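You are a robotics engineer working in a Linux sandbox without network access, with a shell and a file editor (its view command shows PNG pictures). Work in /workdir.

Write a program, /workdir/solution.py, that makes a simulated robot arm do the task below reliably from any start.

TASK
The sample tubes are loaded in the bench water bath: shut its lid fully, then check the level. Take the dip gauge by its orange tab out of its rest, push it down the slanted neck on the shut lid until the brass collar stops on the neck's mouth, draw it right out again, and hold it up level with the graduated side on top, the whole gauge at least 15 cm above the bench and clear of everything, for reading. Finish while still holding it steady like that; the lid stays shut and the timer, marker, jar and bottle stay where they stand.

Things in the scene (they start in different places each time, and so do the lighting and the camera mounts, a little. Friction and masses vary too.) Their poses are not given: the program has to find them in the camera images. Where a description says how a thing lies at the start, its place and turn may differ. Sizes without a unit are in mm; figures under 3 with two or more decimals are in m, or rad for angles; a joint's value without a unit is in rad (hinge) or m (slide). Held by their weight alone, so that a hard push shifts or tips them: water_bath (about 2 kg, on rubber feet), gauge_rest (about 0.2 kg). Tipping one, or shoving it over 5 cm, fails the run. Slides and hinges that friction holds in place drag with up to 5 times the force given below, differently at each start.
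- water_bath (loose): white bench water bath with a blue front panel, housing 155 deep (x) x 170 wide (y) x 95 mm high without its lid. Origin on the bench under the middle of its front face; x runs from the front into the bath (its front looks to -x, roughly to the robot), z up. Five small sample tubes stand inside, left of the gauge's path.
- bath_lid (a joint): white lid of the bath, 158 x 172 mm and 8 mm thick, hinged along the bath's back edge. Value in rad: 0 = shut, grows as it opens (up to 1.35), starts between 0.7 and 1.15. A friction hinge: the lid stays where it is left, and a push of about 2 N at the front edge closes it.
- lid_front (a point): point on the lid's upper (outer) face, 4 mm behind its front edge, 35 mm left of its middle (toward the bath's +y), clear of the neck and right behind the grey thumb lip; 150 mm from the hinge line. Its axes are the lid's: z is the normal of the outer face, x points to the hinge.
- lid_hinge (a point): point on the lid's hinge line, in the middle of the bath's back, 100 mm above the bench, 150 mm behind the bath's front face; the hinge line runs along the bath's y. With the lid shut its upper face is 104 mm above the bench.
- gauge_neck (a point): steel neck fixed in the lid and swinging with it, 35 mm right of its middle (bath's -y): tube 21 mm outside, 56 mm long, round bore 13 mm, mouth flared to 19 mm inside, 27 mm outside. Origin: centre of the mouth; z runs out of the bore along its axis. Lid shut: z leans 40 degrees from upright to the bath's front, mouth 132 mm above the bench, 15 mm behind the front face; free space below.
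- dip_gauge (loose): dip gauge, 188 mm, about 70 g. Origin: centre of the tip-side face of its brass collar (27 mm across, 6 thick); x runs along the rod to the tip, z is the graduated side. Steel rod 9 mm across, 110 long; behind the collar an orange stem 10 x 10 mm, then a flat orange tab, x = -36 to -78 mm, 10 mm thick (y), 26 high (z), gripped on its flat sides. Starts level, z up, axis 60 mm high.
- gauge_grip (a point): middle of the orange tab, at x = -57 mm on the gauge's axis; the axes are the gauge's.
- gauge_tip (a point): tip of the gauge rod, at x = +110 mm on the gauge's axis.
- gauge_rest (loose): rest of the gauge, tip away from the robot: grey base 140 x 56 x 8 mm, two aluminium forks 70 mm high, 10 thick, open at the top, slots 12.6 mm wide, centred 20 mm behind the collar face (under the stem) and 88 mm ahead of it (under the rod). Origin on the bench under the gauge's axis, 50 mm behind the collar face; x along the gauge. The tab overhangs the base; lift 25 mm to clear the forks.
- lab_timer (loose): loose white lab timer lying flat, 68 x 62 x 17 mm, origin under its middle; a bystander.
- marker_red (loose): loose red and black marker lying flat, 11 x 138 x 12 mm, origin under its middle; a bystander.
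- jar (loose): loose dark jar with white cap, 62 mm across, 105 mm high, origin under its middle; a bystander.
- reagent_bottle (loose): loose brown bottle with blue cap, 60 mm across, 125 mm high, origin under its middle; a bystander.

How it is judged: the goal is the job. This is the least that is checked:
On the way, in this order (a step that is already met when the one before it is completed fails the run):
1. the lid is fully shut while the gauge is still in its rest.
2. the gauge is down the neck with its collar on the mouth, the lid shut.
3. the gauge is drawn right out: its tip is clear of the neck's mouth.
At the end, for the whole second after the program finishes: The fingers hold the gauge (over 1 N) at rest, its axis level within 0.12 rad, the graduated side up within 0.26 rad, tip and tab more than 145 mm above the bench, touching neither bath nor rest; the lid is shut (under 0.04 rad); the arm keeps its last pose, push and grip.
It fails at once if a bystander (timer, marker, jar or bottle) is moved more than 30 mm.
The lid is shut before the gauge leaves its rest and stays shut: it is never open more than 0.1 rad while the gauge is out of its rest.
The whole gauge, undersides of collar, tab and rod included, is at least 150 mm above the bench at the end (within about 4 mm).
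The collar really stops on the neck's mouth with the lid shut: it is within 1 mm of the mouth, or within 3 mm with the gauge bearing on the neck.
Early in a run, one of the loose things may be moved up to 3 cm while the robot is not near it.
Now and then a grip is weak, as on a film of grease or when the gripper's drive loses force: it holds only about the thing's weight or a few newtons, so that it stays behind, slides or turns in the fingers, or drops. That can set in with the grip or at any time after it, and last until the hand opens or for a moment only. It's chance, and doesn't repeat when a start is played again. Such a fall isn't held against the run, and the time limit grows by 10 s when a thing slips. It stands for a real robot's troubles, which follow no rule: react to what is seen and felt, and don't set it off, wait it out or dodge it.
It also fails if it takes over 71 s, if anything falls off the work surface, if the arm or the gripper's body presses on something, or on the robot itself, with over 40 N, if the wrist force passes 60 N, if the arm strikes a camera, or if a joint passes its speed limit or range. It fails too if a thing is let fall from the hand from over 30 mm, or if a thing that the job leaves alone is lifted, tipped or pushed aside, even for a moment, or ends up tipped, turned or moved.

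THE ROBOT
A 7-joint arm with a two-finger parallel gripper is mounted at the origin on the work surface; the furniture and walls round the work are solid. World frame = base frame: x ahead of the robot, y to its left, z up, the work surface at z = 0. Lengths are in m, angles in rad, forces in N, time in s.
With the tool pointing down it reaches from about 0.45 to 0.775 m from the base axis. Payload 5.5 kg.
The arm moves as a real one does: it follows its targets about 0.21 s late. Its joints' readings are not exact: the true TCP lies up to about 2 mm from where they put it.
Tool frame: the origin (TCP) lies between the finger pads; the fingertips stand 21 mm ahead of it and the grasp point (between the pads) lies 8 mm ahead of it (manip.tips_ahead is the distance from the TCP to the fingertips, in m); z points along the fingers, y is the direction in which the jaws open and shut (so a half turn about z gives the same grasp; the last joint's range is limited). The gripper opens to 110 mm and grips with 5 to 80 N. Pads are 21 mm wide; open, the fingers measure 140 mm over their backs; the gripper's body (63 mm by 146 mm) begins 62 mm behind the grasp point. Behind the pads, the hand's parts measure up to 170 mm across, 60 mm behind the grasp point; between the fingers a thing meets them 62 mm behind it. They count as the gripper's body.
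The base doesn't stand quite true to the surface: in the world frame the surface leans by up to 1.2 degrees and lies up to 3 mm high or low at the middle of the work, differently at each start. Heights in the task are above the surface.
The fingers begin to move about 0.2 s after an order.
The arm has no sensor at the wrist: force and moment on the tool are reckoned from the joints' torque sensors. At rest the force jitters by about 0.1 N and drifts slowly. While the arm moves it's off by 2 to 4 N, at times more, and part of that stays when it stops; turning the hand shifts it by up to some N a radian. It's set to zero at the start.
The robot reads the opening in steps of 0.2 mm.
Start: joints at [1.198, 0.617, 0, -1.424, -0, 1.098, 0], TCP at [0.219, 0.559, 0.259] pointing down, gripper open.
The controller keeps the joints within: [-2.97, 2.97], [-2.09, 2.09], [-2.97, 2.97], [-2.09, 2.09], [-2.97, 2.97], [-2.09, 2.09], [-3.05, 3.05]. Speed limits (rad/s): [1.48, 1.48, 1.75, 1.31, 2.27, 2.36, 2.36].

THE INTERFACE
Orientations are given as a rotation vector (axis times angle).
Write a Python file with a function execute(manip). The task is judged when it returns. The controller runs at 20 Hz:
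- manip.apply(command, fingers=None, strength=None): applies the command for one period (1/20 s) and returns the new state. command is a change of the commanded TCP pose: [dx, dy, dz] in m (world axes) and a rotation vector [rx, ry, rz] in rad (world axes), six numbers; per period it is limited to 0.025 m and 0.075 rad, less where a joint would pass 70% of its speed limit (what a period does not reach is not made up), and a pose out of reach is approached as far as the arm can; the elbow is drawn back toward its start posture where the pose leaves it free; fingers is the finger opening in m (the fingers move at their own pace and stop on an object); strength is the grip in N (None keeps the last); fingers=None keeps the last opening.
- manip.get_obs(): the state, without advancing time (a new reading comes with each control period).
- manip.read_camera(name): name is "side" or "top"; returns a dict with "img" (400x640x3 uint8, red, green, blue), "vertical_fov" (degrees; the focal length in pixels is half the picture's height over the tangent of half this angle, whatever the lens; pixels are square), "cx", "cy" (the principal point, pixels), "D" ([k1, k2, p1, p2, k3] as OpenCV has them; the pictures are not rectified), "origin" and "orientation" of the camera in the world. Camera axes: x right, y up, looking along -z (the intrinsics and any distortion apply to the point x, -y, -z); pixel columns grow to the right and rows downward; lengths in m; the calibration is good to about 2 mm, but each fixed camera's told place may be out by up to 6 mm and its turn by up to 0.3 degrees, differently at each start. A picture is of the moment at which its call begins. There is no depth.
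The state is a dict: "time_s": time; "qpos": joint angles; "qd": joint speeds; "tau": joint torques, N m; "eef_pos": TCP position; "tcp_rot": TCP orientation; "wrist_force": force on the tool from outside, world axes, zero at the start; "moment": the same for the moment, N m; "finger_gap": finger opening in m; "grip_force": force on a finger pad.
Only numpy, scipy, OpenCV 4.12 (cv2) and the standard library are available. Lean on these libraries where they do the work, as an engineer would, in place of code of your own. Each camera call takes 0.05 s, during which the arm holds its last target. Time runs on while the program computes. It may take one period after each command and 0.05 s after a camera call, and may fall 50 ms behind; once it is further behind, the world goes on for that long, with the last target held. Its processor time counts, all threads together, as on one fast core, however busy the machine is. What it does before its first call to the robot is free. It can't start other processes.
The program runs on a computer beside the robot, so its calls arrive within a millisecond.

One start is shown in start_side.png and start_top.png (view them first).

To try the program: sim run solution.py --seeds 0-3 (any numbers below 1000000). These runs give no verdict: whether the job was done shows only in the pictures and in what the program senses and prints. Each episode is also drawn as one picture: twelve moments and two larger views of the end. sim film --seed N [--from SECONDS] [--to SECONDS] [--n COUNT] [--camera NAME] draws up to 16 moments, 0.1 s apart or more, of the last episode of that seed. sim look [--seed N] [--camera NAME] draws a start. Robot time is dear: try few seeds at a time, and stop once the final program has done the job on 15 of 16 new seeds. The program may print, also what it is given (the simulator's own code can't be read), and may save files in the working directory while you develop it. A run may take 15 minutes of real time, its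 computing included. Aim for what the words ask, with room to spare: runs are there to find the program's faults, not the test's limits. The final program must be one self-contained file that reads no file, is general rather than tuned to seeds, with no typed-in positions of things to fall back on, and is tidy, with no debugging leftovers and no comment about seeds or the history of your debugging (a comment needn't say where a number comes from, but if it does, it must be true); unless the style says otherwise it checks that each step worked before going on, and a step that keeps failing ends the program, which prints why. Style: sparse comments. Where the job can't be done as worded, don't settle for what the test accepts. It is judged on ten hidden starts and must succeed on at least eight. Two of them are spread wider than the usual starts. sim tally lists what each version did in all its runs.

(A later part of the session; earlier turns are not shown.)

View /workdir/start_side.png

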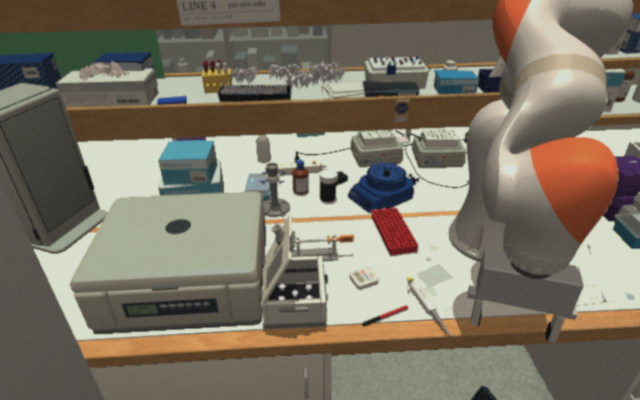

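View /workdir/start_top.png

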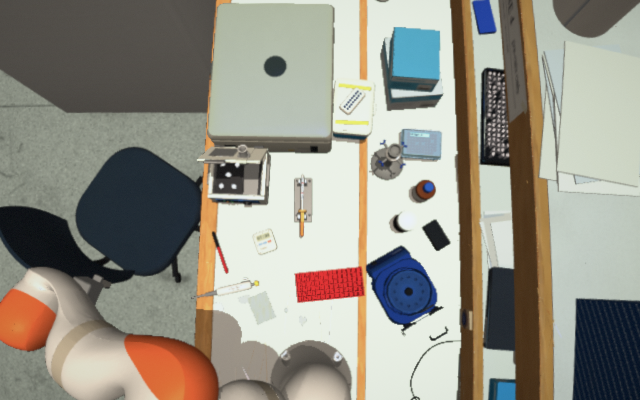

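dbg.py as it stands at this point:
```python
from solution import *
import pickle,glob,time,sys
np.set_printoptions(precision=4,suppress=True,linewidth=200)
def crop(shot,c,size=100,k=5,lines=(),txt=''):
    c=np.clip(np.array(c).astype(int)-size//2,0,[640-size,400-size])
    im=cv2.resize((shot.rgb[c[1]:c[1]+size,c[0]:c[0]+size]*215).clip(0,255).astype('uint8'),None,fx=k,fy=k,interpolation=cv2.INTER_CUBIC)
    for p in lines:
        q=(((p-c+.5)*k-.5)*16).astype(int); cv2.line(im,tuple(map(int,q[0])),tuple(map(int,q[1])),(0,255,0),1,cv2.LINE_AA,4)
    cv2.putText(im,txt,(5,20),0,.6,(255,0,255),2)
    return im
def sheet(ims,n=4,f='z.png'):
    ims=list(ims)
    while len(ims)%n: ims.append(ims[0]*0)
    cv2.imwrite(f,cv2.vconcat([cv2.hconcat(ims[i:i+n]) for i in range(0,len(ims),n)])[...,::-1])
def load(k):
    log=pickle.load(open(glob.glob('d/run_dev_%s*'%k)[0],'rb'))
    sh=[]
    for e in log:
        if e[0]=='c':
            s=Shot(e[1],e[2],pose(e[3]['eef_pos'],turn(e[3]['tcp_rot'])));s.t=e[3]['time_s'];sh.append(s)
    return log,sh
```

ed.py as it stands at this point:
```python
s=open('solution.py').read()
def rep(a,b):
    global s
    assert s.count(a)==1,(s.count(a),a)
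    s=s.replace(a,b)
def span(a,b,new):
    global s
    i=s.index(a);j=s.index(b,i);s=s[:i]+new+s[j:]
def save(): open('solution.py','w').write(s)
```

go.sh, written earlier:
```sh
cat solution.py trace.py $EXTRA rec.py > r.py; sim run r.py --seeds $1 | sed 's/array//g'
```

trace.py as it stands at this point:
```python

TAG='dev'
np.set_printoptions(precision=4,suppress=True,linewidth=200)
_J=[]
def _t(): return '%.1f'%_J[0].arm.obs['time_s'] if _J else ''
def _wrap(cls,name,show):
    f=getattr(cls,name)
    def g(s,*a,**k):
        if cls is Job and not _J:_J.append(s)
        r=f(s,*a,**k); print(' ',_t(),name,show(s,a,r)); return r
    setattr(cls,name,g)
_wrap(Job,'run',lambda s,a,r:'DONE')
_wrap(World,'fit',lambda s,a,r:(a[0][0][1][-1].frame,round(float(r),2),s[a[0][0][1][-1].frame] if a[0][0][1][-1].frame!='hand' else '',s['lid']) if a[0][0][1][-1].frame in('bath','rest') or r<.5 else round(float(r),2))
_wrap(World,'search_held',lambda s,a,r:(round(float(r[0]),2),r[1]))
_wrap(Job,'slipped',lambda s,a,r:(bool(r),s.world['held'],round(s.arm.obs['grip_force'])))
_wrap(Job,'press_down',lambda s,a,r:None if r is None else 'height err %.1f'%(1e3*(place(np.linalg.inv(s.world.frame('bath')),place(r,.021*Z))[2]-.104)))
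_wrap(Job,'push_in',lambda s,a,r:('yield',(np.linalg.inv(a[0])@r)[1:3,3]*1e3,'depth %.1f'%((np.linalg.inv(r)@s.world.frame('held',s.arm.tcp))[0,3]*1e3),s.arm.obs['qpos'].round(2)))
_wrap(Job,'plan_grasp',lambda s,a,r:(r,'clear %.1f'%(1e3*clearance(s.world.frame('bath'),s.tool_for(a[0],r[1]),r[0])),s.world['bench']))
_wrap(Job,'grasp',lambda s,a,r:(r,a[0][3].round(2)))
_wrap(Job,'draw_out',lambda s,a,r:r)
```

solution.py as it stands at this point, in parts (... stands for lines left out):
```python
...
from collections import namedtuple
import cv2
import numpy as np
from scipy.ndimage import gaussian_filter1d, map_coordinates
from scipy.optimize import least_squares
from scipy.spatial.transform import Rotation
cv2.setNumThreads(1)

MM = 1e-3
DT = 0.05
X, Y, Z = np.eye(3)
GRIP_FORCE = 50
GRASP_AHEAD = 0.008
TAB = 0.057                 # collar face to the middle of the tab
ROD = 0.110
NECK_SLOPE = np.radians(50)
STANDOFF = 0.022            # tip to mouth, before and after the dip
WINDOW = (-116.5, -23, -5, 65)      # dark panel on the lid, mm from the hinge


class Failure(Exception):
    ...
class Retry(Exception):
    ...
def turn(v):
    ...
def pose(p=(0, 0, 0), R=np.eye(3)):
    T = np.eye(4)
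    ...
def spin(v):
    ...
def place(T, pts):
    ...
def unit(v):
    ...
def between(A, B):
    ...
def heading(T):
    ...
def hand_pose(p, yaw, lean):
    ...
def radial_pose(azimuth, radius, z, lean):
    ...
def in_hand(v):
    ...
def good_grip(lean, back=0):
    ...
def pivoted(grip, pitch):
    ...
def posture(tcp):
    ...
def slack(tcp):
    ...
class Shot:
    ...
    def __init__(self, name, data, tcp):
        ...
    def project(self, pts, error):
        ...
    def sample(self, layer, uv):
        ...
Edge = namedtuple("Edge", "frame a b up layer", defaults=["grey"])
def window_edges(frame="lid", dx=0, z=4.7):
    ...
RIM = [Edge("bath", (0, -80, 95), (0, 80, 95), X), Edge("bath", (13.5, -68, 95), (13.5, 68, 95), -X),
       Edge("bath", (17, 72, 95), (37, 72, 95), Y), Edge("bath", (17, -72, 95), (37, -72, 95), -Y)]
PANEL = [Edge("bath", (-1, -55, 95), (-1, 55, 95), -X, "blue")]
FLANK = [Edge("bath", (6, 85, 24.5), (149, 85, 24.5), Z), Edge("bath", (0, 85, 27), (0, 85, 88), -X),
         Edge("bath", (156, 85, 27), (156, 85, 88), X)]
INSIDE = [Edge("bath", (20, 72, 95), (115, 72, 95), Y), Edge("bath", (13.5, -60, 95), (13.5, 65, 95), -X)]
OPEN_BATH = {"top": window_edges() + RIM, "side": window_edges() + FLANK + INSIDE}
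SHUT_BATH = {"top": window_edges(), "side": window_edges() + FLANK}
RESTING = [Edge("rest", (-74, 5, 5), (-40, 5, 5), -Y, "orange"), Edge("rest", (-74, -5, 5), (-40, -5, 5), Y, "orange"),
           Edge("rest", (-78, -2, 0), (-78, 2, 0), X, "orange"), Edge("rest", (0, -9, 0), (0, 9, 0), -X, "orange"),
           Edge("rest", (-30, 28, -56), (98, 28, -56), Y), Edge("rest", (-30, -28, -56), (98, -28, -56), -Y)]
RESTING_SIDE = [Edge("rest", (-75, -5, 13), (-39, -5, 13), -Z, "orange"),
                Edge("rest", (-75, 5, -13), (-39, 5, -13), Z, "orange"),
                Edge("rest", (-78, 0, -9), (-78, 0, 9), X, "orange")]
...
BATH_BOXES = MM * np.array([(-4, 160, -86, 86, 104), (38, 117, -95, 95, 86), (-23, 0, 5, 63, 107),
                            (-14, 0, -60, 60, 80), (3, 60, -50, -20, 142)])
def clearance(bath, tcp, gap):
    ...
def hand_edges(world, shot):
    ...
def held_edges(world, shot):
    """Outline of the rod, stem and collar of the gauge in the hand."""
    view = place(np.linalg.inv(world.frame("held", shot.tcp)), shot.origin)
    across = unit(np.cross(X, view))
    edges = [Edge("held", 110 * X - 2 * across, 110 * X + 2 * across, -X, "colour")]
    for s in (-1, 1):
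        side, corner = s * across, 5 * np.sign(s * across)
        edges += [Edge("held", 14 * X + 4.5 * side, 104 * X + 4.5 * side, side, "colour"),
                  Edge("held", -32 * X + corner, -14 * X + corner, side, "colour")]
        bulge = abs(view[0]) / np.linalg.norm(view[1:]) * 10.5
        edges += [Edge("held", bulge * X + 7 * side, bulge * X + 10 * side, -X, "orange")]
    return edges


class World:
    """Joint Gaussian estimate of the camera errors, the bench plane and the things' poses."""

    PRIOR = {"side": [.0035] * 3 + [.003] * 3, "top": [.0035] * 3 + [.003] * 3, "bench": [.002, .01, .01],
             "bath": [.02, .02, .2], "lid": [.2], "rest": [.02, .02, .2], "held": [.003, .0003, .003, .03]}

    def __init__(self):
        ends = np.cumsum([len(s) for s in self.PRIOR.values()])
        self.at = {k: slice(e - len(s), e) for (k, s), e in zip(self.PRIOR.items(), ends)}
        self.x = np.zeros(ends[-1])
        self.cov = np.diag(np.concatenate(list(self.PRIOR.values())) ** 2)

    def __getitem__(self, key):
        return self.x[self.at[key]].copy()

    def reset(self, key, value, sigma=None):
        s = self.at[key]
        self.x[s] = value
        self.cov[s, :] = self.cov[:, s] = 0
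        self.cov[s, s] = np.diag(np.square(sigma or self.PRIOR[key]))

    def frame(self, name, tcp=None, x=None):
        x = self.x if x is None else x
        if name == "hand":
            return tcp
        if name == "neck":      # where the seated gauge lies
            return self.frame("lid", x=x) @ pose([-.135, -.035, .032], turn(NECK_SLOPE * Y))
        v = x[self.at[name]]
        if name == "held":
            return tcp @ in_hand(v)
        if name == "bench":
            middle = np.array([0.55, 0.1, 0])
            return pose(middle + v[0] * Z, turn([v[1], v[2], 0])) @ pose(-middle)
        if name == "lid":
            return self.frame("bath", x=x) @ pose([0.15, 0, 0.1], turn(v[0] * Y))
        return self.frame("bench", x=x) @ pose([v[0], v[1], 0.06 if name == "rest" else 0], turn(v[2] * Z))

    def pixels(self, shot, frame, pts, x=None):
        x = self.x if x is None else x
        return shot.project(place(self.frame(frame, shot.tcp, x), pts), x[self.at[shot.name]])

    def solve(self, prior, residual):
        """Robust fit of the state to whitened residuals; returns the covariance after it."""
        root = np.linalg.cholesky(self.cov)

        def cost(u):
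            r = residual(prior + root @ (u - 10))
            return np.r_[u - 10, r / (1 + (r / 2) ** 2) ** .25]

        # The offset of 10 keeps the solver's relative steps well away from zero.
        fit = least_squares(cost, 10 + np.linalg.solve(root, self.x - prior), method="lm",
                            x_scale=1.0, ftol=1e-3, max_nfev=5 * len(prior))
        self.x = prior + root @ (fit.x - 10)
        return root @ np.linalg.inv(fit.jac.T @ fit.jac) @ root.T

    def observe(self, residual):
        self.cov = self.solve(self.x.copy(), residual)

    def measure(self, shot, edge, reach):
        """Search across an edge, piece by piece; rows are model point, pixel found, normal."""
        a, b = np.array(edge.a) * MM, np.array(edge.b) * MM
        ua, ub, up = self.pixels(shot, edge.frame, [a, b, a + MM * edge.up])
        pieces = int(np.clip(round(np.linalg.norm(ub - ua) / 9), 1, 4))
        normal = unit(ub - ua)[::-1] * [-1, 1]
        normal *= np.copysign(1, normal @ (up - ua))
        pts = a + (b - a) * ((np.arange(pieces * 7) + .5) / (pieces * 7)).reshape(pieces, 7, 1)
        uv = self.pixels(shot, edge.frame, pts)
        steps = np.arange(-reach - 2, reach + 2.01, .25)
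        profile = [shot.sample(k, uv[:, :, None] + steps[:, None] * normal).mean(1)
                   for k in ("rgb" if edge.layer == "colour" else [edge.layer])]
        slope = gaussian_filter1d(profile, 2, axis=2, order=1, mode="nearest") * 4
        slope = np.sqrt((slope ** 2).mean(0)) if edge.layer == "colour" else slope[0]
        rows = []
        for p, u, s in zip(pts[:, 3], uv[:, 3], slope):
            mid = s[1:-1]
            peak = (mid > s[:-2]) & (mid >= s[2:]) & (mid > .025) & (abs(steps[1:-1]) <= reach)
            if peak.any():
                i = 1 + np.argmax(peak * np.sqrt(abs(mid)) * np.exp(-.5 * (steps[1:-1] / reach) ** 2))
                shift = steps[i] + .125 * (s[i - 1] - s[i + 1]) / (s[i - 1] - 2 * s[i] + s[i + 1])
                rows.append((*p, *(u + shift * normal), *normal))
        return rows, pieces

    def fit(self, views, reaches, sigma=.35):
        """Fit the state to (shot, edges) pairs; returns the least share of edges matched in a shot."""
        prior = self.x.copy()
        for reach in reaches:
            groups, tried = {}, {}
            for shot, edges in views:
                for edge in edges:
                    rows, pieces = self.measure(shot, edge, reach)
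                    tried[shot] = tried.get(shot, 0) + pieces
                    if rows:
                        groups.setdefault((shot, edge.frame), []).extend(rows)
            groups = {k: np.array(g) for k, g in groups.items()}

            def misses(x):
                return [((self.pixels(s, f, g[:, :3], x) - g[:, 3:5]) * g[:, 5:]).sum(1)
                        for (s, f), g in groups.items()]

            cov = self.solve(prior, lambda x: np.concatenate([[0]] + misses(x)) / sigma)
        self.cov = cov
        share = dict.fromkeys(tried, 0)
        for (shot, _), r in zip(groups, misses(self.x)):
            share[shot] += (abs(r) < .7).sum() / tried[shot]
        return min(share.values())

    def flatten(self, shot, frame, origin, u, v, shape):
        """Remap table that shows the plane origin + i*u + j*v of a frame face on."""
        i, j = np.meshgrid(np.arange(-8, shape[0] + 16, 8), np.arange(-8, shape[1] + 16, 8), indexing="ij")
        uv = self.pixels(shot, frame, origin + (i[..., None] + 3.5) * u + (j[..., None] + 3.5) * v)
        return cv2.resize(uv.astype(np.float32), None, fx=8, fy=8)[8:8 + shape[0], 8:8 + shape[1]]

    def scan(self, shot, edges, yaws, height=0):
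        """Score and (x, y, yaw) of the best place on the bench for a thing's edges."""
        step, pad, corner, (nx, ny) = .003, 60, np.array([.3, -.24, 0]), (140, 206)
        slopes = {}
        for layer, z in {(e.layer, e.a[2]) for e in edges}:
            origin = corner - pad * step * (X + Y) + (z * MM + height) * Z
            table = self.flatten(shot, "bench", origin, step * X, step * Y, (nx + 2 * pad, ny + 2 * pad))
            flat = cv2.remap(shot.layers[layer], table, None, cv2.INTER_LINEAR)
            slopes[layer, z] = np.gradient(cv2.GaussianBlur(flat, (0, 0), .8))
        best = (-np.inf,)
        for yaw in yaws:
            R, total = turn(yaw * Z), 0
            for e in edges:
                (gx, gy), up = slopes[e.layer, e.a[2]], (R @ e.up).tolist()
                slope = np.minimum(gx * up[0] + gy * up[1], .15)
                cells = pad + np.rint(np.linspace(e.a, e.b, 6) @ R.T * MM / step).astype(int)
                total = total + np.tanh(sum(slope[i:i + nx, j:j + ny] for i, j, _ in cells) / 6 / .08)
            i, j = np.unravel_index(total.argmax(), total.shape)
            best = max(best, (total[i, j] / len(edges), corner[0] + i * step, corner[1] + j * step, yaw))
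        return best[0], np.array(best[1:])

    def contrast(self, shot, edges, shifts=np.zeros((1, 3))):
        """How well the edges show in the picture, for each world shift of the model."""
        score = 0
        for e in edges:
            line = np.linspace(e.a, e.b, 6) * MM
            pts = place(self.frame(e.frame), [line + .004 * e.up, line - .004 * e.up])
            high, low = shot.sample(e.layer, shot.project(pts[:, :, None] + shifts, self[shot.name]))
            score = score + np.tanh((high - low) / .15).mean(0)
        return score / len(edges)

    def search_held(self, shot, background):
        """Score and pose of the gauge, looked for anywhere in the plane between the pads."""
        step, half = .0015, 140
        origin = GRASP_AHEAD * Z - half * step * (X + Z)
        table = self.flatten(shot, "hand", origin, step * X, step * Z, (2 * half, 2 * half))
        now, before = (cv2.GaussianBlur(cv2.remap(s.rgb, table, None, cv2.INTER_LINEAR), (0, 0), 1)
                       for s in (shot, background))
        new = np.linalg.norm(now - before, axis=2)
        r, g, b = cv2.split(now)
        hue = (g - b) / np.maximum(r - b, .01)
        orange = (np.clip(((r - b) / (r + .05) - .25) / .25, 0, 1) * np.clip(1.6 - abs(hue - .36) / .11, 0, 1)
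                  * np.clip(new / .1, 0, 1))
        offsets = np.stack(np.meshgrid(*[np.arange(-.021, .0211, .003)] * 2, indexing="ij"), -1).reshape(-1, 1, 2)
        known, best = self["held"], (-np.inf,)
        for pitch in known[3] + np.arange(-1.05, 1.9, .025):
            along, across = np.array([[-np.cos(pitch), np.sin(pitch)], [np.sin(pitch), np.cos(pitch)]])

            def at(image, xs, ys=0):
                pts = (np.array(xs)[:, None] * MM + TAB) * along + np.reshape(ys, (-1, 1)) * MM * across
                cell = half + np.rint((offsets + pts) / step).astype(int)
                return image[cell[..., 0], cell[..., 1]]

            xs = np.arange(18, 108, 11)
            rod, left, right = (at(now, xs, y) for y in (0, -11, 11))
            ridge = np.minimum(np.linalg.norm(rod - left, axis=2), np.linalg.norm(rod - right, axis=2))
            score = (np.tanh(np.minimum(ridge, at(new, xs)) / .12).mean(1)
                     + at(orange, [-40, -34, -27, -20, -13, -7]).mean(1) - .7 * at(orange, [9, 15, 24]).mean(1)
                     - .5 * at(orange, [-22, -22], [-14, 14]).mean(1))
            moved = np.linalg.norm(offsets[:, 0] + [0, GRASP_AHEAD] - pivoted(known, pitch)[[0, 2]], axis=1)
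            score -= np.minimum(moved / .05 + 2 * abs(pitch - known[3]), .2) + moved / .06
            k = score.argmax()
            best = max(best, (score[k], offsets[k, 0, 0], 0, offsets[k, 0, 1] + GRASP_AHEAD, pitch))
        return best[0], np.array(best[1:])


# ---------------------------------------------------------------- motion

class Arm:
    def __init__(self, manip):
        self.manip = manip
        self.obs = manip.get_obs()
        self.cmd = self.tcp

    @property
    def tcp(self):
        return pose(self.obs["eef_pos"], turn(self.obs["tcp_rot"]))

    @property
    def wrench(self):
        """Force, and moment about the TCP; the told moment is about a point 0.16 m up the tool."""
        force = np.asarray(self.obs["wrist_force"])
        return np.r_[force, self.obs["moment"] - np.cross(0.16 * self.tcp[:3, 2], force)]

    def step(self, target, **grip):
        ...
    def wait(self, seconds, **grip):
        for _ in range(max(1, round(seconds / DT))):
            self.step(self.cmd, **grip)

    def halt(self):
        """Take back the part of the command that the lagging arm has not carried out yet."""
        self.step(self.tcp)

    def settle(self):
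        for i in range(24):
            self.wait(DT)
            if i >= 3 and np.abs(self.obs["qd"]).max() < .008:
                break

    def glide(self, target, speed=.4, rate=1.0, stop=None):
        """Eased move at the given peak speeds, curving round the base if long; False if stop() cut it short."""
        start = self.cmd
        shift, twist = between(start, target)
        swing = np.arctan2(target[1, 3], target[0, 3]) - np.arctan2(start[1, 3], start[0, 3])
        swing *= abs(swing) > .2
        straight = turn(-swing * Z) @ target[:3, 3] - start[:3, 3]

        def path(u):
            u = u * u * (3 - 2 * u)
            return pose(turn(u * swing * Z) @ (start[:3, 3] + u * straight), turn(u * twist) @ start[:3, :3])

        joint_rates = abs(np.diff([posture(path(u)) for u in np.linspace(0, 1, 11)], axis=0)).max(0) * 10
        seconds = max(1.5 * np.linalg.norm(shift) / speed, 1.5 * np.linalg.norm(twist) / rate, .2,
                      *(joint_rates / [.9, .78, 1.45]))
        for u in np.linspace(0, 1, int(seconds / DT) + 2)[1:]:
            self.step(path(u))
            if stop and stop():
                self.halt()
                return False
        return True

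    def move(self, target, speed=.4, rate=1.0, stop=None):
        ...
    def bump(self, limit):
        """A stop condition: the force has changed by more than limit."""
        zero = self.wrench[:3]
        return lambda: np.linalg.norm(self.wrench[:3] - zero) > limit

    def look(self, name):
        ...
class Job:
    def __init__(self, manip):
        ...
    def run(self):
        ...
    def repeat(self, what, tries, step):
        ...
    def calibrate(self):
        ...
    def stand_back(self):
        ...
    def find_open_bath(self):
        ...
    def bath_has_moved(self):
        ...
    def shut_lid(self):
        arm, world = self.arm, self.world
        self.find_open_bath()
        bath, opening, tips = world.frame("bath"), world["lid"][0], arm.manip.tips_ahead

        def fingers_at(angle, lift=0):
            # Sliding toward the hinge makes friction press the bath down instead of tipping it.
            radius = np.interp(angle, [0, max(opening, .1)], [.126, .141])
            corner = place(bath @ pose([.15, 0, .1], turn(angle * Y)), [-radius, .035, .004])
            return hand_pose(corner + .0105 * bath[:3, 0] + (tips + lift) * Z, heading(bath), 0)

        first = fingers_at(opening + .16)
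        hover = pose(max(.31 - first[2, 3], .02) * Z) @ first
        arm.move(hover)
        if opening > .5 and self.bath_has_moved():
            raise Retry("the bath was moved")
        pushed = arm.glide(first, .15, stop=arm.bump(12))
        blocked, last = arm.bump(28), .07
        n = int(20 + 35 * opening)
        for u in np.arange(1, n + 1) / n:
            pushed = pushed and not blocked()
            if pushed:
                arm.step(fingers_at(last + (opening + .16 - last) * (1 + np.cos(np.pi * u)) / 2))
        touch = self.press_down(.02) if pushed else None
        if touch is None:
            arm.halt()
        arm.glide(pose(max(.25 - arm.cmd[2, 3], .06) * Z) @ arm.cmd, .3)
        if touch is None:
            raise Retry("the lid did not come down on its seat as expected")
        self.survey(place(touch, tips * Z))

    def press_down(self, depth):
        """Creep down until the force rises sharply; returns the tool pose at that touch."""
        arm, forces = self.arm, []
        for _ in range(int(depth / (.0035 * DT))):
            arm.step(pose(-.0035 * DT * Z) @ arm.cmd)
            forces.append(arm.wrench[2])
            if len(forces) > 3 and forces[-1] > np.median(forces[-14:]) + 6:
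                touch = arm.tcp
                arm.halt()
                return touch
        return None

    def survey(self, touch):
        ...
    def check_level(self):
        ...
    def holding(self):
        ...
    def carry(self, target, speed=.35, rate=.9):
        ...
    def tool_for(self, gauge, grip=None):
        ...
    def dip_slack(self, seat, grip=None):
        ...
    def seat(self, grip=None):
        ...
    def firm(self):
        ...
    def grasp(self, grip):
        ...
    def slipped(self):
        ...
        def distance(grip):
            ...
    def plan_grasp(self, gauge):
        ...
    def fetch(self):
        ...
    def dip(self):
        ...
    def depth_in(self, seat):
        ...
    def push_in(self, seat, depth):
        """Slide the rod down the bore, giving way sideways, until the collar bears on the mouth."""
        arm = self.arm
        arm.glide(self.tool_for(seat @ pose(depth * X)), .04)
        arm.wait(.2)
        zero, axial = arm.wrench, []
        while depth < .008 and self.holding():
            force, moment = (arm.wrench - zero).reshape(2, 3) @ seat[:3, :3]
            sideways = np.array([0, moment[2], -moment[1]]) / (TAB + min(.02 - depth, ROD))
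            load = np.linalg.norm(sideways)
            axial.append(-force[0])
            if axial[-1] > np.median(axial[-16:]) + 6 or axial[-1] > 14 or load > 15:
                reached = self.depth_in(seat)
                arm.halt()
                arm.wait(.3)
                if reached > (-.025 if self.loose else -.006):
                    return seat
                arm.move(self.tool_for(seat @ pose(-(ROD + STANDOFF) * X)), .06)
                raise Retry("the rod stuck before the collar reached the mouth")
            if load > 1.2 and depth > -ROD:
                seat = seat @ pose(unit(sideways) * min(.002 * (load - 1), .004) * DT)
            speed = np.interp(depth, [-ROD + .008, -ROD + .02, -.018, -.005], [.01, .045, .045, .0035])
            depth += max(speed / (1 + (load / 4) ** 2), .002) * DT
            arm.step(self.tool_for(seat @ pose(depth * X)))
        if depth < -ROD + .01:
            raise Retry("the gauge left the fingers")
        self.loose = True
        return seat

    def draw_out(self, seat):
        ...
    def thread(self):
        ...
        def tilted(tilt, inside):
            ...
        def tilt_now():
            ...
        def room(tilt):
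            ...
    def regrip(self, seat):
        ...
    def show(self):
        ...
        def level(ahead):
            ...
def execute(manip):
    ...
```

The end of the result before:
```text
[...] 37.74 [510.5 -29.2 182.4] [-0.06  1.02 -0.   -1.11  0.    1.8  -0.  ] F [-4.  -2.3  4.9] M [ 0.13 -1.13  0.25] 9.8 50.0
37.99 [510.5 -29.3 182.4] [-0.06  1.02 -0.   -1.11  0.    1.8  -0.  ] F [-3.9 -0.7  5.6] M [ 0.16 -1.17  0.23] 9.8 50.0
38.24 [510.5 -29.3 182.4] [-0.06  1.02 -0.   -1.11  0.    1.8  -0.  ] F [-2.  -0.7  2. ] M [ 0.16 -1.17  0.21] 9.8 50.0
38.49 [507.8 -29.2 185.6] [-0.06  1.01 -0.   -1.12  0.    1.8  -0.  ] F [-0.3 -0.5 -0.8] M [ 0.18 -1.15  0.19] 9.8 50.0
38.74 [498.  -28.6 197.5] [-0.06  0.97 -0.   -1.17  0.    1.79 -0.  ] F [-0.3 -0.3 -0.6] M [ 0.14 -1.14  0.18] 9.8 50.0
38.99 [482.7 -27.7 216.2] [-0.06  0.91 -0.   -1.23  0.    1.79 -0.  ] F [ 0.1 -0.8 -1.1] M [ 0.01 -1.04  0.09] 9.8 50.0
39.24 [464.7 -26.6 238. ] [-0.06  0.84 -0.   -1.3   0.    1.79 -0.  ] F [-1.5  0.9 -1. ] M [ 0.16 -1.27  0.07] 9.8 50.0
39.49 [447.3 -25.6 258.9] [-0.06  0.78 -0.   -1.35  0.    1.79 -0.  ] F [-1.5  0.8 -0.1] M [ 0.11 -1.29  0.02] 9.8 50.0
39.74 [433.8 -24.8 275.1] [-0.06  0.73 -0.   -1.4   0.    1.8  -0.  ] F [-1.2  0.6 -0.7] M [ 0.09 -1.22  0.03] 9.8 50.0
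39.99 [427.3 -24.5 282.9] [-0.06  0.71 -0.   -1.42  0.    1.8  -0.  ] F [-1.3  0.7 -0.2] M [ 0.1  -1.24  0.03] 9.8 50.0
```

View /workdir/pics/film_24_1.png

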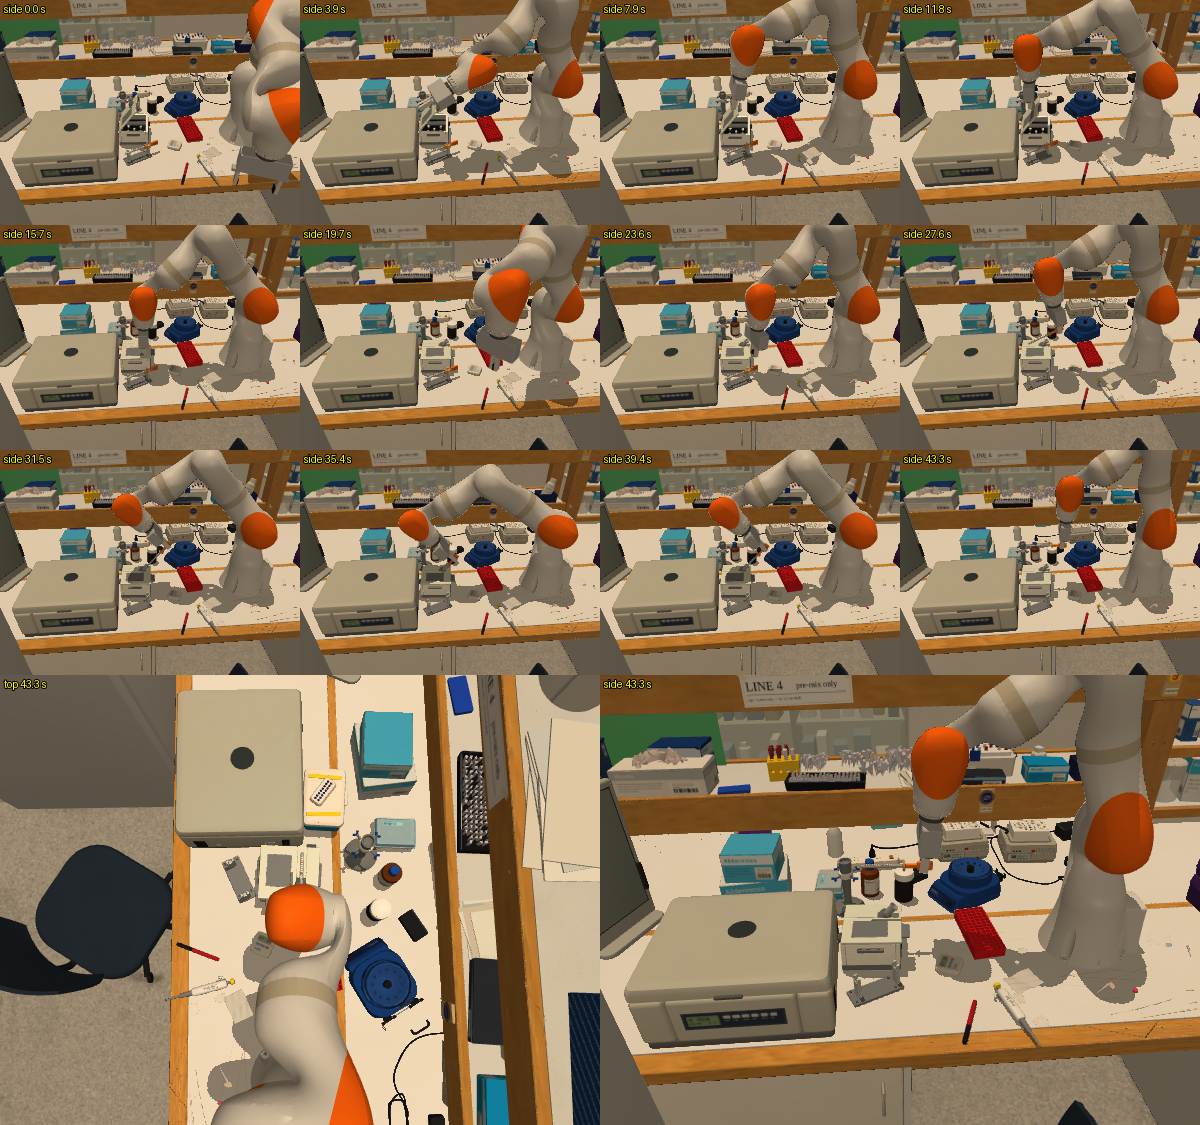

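```bash
cd /workdir; cat > t10.py <<'E'
from dbg import *
np.set_printoptions(precision=2)
for k,a,b in(('36216',30.4,38),('31919',29.3,36.6),('31044',31.4,37.7)):
    log,sh=load(k);A=[e for e in log if e[0]=='a'];W=[];ok=[]
    for e in A:
        o=e[3];R=turn(o['tcp_rot']);W.append(np.r_[o['wrist_force']@R,o['moment']@R]);ok.append(o['time_s']<a and (o['grip_force']==0 or o['finger_gap']>.005))
    W=np.array(W);Rs=[turn(e[3]['tcp_rot']) for e in A]
    d=np.array([W[i]-W[i-3] for i in range(3,len(W)) if ok[i] and ok[i-3] and np.linalg.norm((Rs[i]-Rs[i-3])[2])<.01 and np.abs(A[i][3]['qd']).max()>.01])
    C=d.T@d/len(d);print(k,len(d),np.sqrt(np.linalg.eigvalsh(C))*10,'\n',np.linalg.solve(C[:3,:3],C[:3,3:]).round(3)*10)
    C=C+np.diag([.1]*3+[.015]*3)**2
    I=[i for i,e in enumerate(A) if a<e[3]['time_s']<b];H=in_hand(good_grip(.1));end=pose(A[I[-1]][3]['eef_pos'],Rs[I[-1]])@H
    for i in I[::8]:
        depth=(np.linalg.inv(end)@pose(A[i][3]['eef_pos'],Rs[i])@H)[0,3]
        r=place(H,min(.02-depth,ROD)*X)+.137*Z;B=np.r_[np.eye(3),np.cross(np.eye(3),r)];Ci=np.linalg.inv(C)
        w=W[i]-W[I[0]];f=np.linalg.solve(B.T@Ci@B,B.T@Ci@w);print('%.0f'%(depth*1e3),w[:3]@H[:3,:3],f@H[:3,:3])
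E
python3 t10.py
```

```text
36216 328 [ 0.09  0.4   0.42  7.8   9.85 10.16] 
 [[-0.01  0.28 -0.24]
 [-0.37 -0.02  0.54]
 [ 0.18 -0.48  0.06]]
-120 [0. 0. 0.] [0. 0. 0.]
-117 [-0.38 -0.53  0.37] [-0.39  0.09  0.09]
-113 [-0.99 -2.04 -0.77] [-0.44  0.21  0.22]
-110 [-1.76 -2.33 -1.27] [-0.93  0.29  0.48]
-106 [-1.17 -1.43 -0.76] [-0.65  0.12  0.31]
-103 [-2.22 -1.37 -0.43] [-1.67  0.29  0.73]
-97 [-1.41 -1.83 -0.89] [-0.8   0.2   0.42]
-84 [-2.13 -1.77 -0.53] [-1.51  0.25  0.73]
-69 [-1.03 -2.84 -0.53] [-0.44  0.29  0.26]
-54 [ 0.23 -2.61 -0.64] [ 0.66  0.04 -0.3 ]
-38 [-1.86 -2.77 -0.01] [-1.09 -0.25  0.88]
-23 [-0.37 -3.87  0.27] [-0.26 -2.43 -0.41]
-11 [-2.09 -3.51 -0.64] [-1.22 -2.43  0.25]
-6 [-1.58 -3.98 -1.  ] [-0.59 -2.11  0.  ]
-5 [-2.93 -4.02 -0.76] [-1.79 -2.4   0.56]
-4 [-2.87 -4.42 -3.69] [-1.56 -2.77 -2.46]
-3 [-1.87 -5.03 -3.06] [-0.75 -2.79 -2.37]
-1 [-1.47 -5.19 -1.21] [-0.58 -2.8  -0.8 ]
-0 [-0.89 -4.86 -0.67] [-0.38 -3.47 -0.96]
31919 317 [ 0.08  0.22  0.53  8.06  9.51 10.35] 
 [[-0.07 -0.4  -0.75]
 [ 0.19  0.04 -0.04]
 [ 0.5   0.07  0.02]]
-119 [0. 0. 0.] [0. 0. 0.]
-116 [-1.34 -0.47  0.82] [-1.14  0.3   1.  ]
-112 [-0.38 -0.59  0.84] [-0.64  0.09  0.45]
-109 [-0.22 -0.47  0.21] [-0.27 -0.01  0.08]
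-105 [-0.14 -1.23  1.12] [-0.53  0.07  0.39]
-102 [ 0.53 -0.63  1.2 ] [-0.22  0.01  0.11]
-99 [-2.34  0.46  5.98] [-3.4   0.36  4.55]
-92 [-0.75  0.68  5.88] [-1.41  0.6   5.08]
-81 [-2.24 -0.18  2.66] [-1.55  0.75  3.42]
-67 [-0.35 -0.13  2.24] [-0.92  0.67  1.54]
-50 [-0.75  0.79  2.17] [-0.98  1.01  1.97]
-34 [-1.51 -0.09  3.68] [-1.42  1.31  3.64]
-18 [-0.28 -0.18  3.76] [-0.7   1.02  3.25]
-8 [-0.66  1.24  6.9 ] [-1.56  2.05  6.22]
-4 [-0.96  0.35  3.78] [-0.82  1.66  3.74]
-2 [0.11 0.32 2.72] [-0.52  1.54  2.15]
-1 [-0.06  0.77  6.28] [-1.27  1.7   5.31]
0 [-2.73  1.42  7.83] [-3.7   1.99  6.84]
0 [-2.37 -1.38  7.53] [-2.42 -0.74  6.86]
31044 313 [ 0.09  0.18  0.24  7.59  9.49 10.85] 
 [[-0.    0.65 -0.1 ]
 [-0.63 -0.01  0.27]
 [ 0.04 -0.21  0.02]]
-119 [0. 0. 0.] [0. 0. 0.]
-116 [-0.56 -1.22  0.4 ] [-0.69  0.08  0.28]
-112 [0.57 0.25 0.08] [ 0.52 -0.02 -0.16]
-108 [-0.5  -1.72 -0.91] [-0.38  0.07  0.22]
-104 [-0.89 -0.11  1.15] [-1.06  0.05  0.35]
-100 [-0.11 -1.31  0.38] [-0.25  0.06  0.1 ]
-94 [ 0.53 -0.13  0.11] [ 0.45 -0.01 -0.15]
-80 [ 0.32 -0.39  1.05] [ 0.05  0.04 -0.02]
-62 [ 1.07 -0.03 -0.03] [ 1.04 -0.05 -0.22]
-45 [-0.18 -1.56 -0.83] [0.11 0.04 0.22]
-27 [-0.96 -0.55  0.41] [-0.91  0.06  0.52]
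-12 [ 0.99 -0.17  1.17] [ 0.39  0.07 -0.28]
-4 [-0.49 -0.64 -0.87] [-0.04 -0.    0.24]
-2 [-0.32 -0.15  0.02] [-0.22  0.03  0.21]
-1 [-0.34 -0.53  0.15] [-0.32  0.01  0.27]
0 [-8.78 -0.74  2.22] [-9.8  -0.01 -0.8 ]
```

```bash
cd /workdir; cat > e2.py <<'E'
from ed import *
span('''    @property
    def wrench''','    def step(','''    @property
    def force(self):
        return np.asarray(self.obs["wrist_force"])

    @property
    def wrench(self):
        """Force and moment in tool axes, the moment about the flange."""
        return (np.array([self.force, self.obs["moment"]]) @ self.tcp[:3, :3]).ravel()

    def contact_force(self, zero, point):
        """Force at a point of the tool frame, weighted against the noise that free moves have shown."""
        noise = np.cov(self.jitter, rowvar=False) + np.diag([.1] * 3 + [.015] * 3) ** 2
        lever = np.r_[np.eye(3), np.cross(np.eye(3), point + FLANGE * Z)]
        weighted = np.linalg.solve(noise, lever).T
        return self.tcp[:3, :3] @ np.linalg.solve(weighted @ lever, weighted @ (self.wrench - zero))

''')
rep("TAB = 0.057 ","FLANGE = 0.137              # flange to TCP\nTAB = 0.057 ")
rep("        self.cmd = self.tcp\n\n","        self.cmd = self.tcp\n        self.jitter = []\n\n")
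span("    def settle(","    def glide(",'''    def settle(self):
        for i in range(24):
            before = self.tcp
            self.wait(DT)
            shift, twist = map(np.linalg.norm, between(before, self.tcp))
            if i >= 3 and shift < .00015 and twist < .0006:
                break

''')
rep('''        straight = turn(-swing * Z) @ target[:3, 3] - start[:3, 3]
''','''        straight, remaining = between(start, spin(-swing * Z) @ target)
''')
rep("return pose(turn(u * swing * Z) @ (start[:3, 3] + u * straight), turn(u * twist) @ start[:3, :3])","return spin(u * swing * Z) @ pose(start[:3, 3] + u * straight, turn(u * remaining) @ start[:3, :3])")
rep('''        for u in np.linspace(0, 1, int(seconds / DT) + 2)[1:]:
            self.step(path(u))
''','''        felt = []
        for u in np.linspace(0, 1, int(seconds / DT) + 2)[1:]:
            self.step(path(u))
            felt.append(self.wrench)
            if len(felt) > 3 and np.linalg.norm(remaining[:2]) < .05:
                self.jitter.append(felt[-1] - felt[-4])
''')
rep('''        zero = self.wrench[:3]
        return lambda: np.linalg.norm(self.wrench[:3] - zero) > limit''','''        zero = self.force
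        return lambda: np.linalg.norm(self.force - zero) > limit''')
rep("forces.append(arm.wrench[2])","forces.append(arm.force[2])")
rep("arm.bump(28), .07","arm.bump(28), .085")
rep("self.press_down(.02)","self.press_down(.022)")
s=__import__('ed').s
rep("range(int(depth / (.0035 * DT)))","range(int(depth / (.0045 * DT)))")
rep("pose(-.0035 * DT * Z)","pose(-.0045 * DT * Z)")
rep('''            force, moment = (arm.wrench - zero).reshape(2, 3) @ seat[:3, :3]
            sideways = np.array([0, moment[2], -moment[1]]) / (TAB + min(.02 - depth, ROD))
''','''            in_bore = place(in_hand(self.world["held"]), min(.025 - depth, ROD) * X)
            force = arm.contact_force(zero, in_bore) @ seat[:3, :3]
            sideways = force * [0, 1, 1]
''')
rep("if load > 1.2 and depth > -ROD:","if load > 1.3 and depth > -ROD:")
rep("axial[-1] > np.median(axial[-16:]) + 6 or axial[-1] > 14","axial[-1] > np.median(axial[-16:]) + 7 or axial[-1] > 15")
save()
E
python3 e2.py; sed -i "s/^_wrap(World,'fit'.*/_wrap(World,'fit',lambda s,a,r:(a[0][0][1][-1].frame,round(float(r),2),s[a[0][0][1][-1].frame] if a[0][0][1][-1].frame!='hand' else '',s['lid']) if a[0][0][1][-1].frame in('bath',) or r<.5 else None)/; s/r=f(s,\*a,\*\*k); print(' ',_t(),name,show(s,a,r)); return r/r=f(s,*a,**k); m=show(s,a,r)\n        if m is not None: print(' ',_t(),name,m)\n        return r/" trace.py
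python3 - <<'E'
s=open('trace.py').read()
s=s.replace("_wrap(World,'search_held',lambda s,a,r:(round(float(r[0]),2),r[1]))","_wrap(World,'search_held',lambda s,a,r:setattr(s,'sc',round(float(r[0]),2)))").replace("(bool(r),s.world['held']","(bool(r),s.world.sc,s.world['held']").replace("_wrap(Job,'draw_out',lambda s,a,r:r)","_wrap(Job,'draw_out',lambda s,a,r:None if r else r)").replace("_wrap(Job,'grasp',lambda s,a,r:(r,a[0][3].round(2)))","_wrap(Job,'grasp',lambda s,a,r:(r,float(a[0][3].round(2))))")
s=s.replace("'clear %.1f'","s.world['rest'],'clear %.1f'").replace(",s.world['bench']))","))")
open('trace.py','w').write(s)
E
sh go.sh 4-11 | grep -v drawn
```

```text
seed 4: ran (36.67 s, 0.57 s of it while the program computed)
  peaks (forces smoothed over 0.04 s; joint_speed as a share of its limit): {'wrist_N': 13.04, 'joint_speed': 0.62}
  printed:
      6.0 fit ('bath', 0.79, ([0.5197, 0.2413, 0.1473]), ([0.8177]))
      13.4 press_down height err 5.0
      15.6 fit ('bath', 0.8, ([0.5199, 0.2404, 0.1602]), ([0.0046]))
      15.6 fit ('bath', 0.8, ([0.5192, 0.2399, 0.1608]), ([0.0002]))
      15.9 plan_grasp ((0.032, ([0.   , 0.   , 0.008, 0.1  ])), ([ 0.5334, -0.0164,  0.3939]), 'clear 128.8')
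      20.6 grasp (True, 0.1)
      21.6 slipped (False, 1.76, ([0.0015, 0.0001, 0.0086, 0.1072]), 50)
      24.3 slipped (False, 1.62, ([ 0.0019, -0.    ,  0.0076,  0.1006]), 50)
      31.5 push_in ('yield', ([ 0.1749, -0.0516]), 'depth -1.8', ([ 0.3 ,  1.09,  0.06, -0.95,  0.08,  1.87,  0.19]))
      35.2 slipped (False, 1.85, ([0.0025, 0.    , 0.0078, 0.1011]), 50)
      35.2 run DONE
    log /workdir/d/run_dev_35733.pkl t 35.3667
seed 5: ran (41.36 s, 0.76 s of it while the program computed)
  peaks (forces smoothed over 0.04 s; joint_speed as a share of its limit): {'wrist_N': 24.1, 'joint_speed': 0.62}
  printed:
      6.0 fit ('bath', 0.96, ([ 0.5188,  0.2185, -0.0425]), ([0.7611]))
    8.9 s, shutting the lid: the bath was moved
      10.8 fit ('bath', 0.89, ([ 0.493 ,  0.2306, -0.0453]), ([0.7596]))
      17.9 press_down height err 3.8
      20.3 fit ('bath', 0.95, ([ 0.4931,  0.2306, -0.0424]), ([0.0067]))
      20.3 fit ('bath', 0.95, ([ 0.4925,  0.2302, -0.0423]), ([0.0002]))
      20.5 fit ('rest', 0.33, ([ 0.5294, -0.0888, -0.487 ]), ([0.0002]))
      20.5 plan_grasp ((0.032, ([0.   , 0.   , 0.008, 0.1  ])), ([ 0.5294, -0.0888, -0.487 ]), 'clear 125.5')
      25.6 grasp (True, 0.1)
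      26.6 slipped (False, 1.65, ([0.0014, 0.    , 0.0084, 0.1179]), 50)
      29.4 slipped (False, 1.81, ([0.0043, 0.    , 0.0085, 0.1078]), 50)
      36.3 push_in ('yield', ([-0.306, -0.411]), 'depth -3.4', ([ 0.21,  0.98,  0.12, -1.18,  0.15,  1.71,  0.31]))
      39.9 slipped (False, 1.86, ([0.0028, 0.    , 0.0089, 0.1236]), 50)
      39.9 run DONE
    log /workdir/d/run_dev_31528.pkl t 40.0583
seed 6: ran (36.92 s, 0.37 s of it while the program computed)
  peaks (forces smoothed over 0.04 s; joint_speed as a share of its limit): {'wrist_N': 17.16, 'joint_speed': 0.62}
  printed:
      6.0 fit ('bath', 0.92, ([0.5307, 0.2197, 0.1124]), ([1.0244]))
      13.9 press_down height err 3.9
      16.2 fit ('bath', 0.95, ([0.5307, 0.2193, 0.1185]), ([-0.0052]))
      16.2 fit ('bath', 0.95, ([0.5301, 0.219 , 0.1178]), ([-0.]))
      16.4 fit ('rest', 0.33, ([0.5058, 0.05  , 0.2281]), ([-0.]))
      16.4 plan_grasp ((0.032, ([0.   , 0.   , 0.008, 0.1  ])), ([0.5058, 0.05  , 0.2281]), 'clear 82.9')
      20.8 grasp (True, 0.1)
      21.8 slipped (False, 1.82, ([0.0024, 0.    , 0.0081, 0.1052]), 50)
      24.5 slipped (False, 1.77, ([0.0027, 0.    , 0.0082, 0.0979]), 50)
      31.8 push_in ('yield', ([-1.3593, -0.3109]), 'depth -2.3', ([ 0.25,  1.1 ,  0.06, -0.93,  0.08,  1.88,  0.18]))
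      35.5 slipped (False, 1.89, ([0.003 , 0.0001, 0.0086, 0.1103]), 50)
      35.5 run DONE
    log /workdir/d/run_dev_34361.pkl t 35.6167
seed 7: ran (36.98 s, 0.48 s of it while the program computed)
  peaks (forces smoothed over 0.04 s; joint_speed as a share of its limit): {'wrist_N': 16.44, 'joint_speed': 0.62}
  printed:
      6.0 fit ('bath', 0.88, ([ 0.4991,  0.2043, -0.1206]), ([0.9913]))
      13.8 press_down height err 5.1
      16.3 fit ('bath', 0.9, ([ 0.4998,  0.2039, -0.1099]), ([-0.0047]))
      16.3 fit ('bath', 0.9, ([ 0.4989,  0.2036, -0.1114]), ([0.]))
      16.6 fit ('rest', 0.33, ([0.5362, 0.0236, 0.0418]), ([0.]))
      16.6 plan_grasp ((0.032, ([0.   , 0.   , 0.008, 0.1  ])), ([0.5362, 0.0236, 0.0418]), 'clear 29.9')
      21.1 grasp (True, 0.1)
      22.0 slipped (False, 1.74, ([0.0016, 0.    , 0.0084, 0.1036]), 50)
      24.7 slipped (False, 1.47, ([0.0029, 0.    , 0.0082, 0.0914]), 50)
      31.9 push_in ('yield', ([ 0.0549, -0.0666]), 'depth -1.7', ([ 0.15,  0.98,  0.12, -1.19,  0.17,  1.71,  0.32]))
      35.5 slipped (False, 1.69, ([0.0023, 0.    , 0.0088, 0.1039]), 50)
      35.5 run DONE
    log /workdir/d/run_dev_32588.pkl t 35.6833
seed 8: ran (49.53 s, 0.48 s of it while the program computed)
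  peaks (forces smoothed over 0.04 s; joint_speed as a share of its limit): {'wrist_N': 33.99, 'joint_speed': 0.64}
  printed:
      6.0 fit ('bath', 0.92, ([ 0.4378,  0.2615, -0.0577]), ([0.8729]))
      15.1 press_down height err 0.8
      17.6 fit ('bath', 0.95, ([ 0.4377,  0.2616, -0.056 ]), ([-0.0036]))
      17.6 fit ('bath', 0.9, ([ 0.4377,  0.2618, -0.0595]), ([-0.]))
      17.9 fit ('rest', 0.33, ([ 0.5873, -0.0296, -0.3127]), ([-0.]))
      17.9 plan_grasp ((0.032, ([0.   , 0.   , 0.008, 0.1  ])), ([ 0.5873, -0.0296, -0.3127]), 'clear 98.1')
      22.7 grasp (True, 0.1)
      23.6 slipped (False, 1.68, ([0.0011, 0.    , 0.0085, 0.0943]), 50)
      26.4 slipped (False, 1.67, ([0.0019, 0.    , 0.0086, 0.1026]), 50)
    31.4 s, dipping and showing the gauge: the rod stuck before the collar reached the mouth
      31.9 slipped (True, 1.53, ([-0.    ,  0.    ,  0.0097,  0.1905]), 50)
      32.7 slipped (False, 1.75, ([0.0001, 0.    , 0.0095, 0.1919]), 50)
      40.3 push_in ('yield', ([-0.0824,  0.2009]), 'depth -1.1', ([ 0.28,  0.85,  0.12, -1.4 ,  0.18,  1.52,  0.39]))
      42.0 grasp (True, 0.1)
      44.4 push_in ('yield', ([-0.1396,  0.3678]), 'depth -0.8', ([ 0.26,  0.91,  0.14, -1.34,  0.19,  1.61,  0.39]))
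      48.1 slipped (False, 1.63, ([ 0.0006, -0.    ,  0.0076,  0.0885]), 50)
      48.1 run DONE
    log /workdir/d/run_dev_32383.pkl t 48.2333
seed 9: ran (39.14 s, 0.44 s of it while the program computed)
  peaks (forces smoothed over 0.04 s; joint_speed as a share of its limit): {'wrist_N': 19.54, 'joint_speed': 0.63}
  printed:
      6.0 fit ('bath', 0.72, ([ 0.528 ,  0.1477, -0.0655]), ([0.9395]))
      14.8 press_down height err 0.3
      17.3 fit ('bath', 0.9, ([ 0.5284,  0.1467, -0.0579]), ([-0.0127]))
      17.3 fit ('bath', 0.9, ([ 0.5283,  0.1467, -0.0597]), ([-0.0001]))
      17.5 fit ('rest', 0.33, ([ 0.6116, -0.0587, -0.6833]), ([-0.0001]))
      17.5 plan_grasp ((0.032, ([0.   , 0.   , 0.008, 0.1  ])), ([ 0.6116, -0.0587, -0.6833]), 'clear 14.5')
      22.8 grasp (True, 0.1)
      23.8 slipped (False, 0.8, ([ 0.0014, -0.    ,  0.0077,  0.0884]), 50)
      26.8 slipped (False, 1.58, ([ 0.0023, -0.0001,  0.0075,  0.0941]), 50)
      34.0 push_in ('yield', ([ 0.4761, -1.4568]), 'depth -2.2', ([ 0.11,  1.05,  0.08, -1.06,  0.1 ,  1.81,  0.22]))
      37.7 slipped (False, 1.89, ([ 0.0005, -0.0001,  0.0078,  0.1071]), 50)
      37.7 run DONE
    log /workdir/d/run_dev_33217.pkl t 37.8417
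seed 10: ran (24.8 s, 0.6 s of it while the program computed)
  peaks (forces smoothed over 0.04 s; joint_speed as a share of its limit): {'wrist_N': 15.61, 'joint_speed': 0.63}
  printed:
      6.0 fit ('bath', 0.9, ([ 0.4376, -0.1432,  0.1063]), ([1.097]))
    9.0 s, shutting the lid: the bath was moved
      11.8 fit ('bath', 0.71, ([ 0.4406, -0.1651,  0.0958]), ([1.096]))
      20.1 press_down height err 3.8
      23.1 fit ('bath', 0.12, ([ 0.4381, -0.1413,  0.0848]), ([-0.0259]))
    23.1 s, shutting the lid: the lid is not seen shut
      23.2 fit ('bath', 0.25, ([ 0.4349, -0.1372,  0.0378]), ([0.165]))
    23.2 s, shutting the lid: the bath is not recognised
    Stopped: shutting the lid failed 3 times
    log /workdir/d/run_dev_34750.pkl t 23.5
seed 11: ran (39.3 s, 0.45 s of it while the program computed)
  peaks (forces smoothed over 0.04 s; joint_speed as a share of its limit): {'wrist_N': 15.34, 'joint_speed': 0.63}
  printed:
      6.0 fit ('bath', 0.77, ([ 0.515 ,  0.2409, -0.1984]), ([0.8244]))
      14.9 press_down height err -0.8
      17.6 fit ('bath', 0.8, ([ 0.5153,  0.24  , -0.1849]), ([-0.0021]))
      17.6 fit ('bath', 0.8, ([ 0.5155,  0.24  , -0.1848]), ([-0.]))
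      17.9 plan_grasp ((0.032, ([0.   , 0.   , 0.008, 0.1  ])), ([ 0.5043,  0.0806, -0.3212]), 'clear 20.8')
      22.8 grasp (True, 0.1)
      23.7 slipped (False, 1.22, ([-0.0002,  0.    ,  0.0078,  0.1561]), 50)
      26.4 slipped (False, 1.34, ([ 0.0009, -0.    ,  0.0074,  0.1496]), 50)
      34.2 push_in ('yield', ([-0.0654, -2.66  ]), 'depth -0.5', ([ 0.19,  0.99,  0.14, -1.16,  0.19,  1.64,  0.45]))
      37.9 slipped (False, 1.56, ([ 0.0006, -0.    ,  0.0074,  0.1569]), 50)
      37.9 run DONE
    log /workdir/d/run_dev_30439.pkl t 38.0
8 run
```

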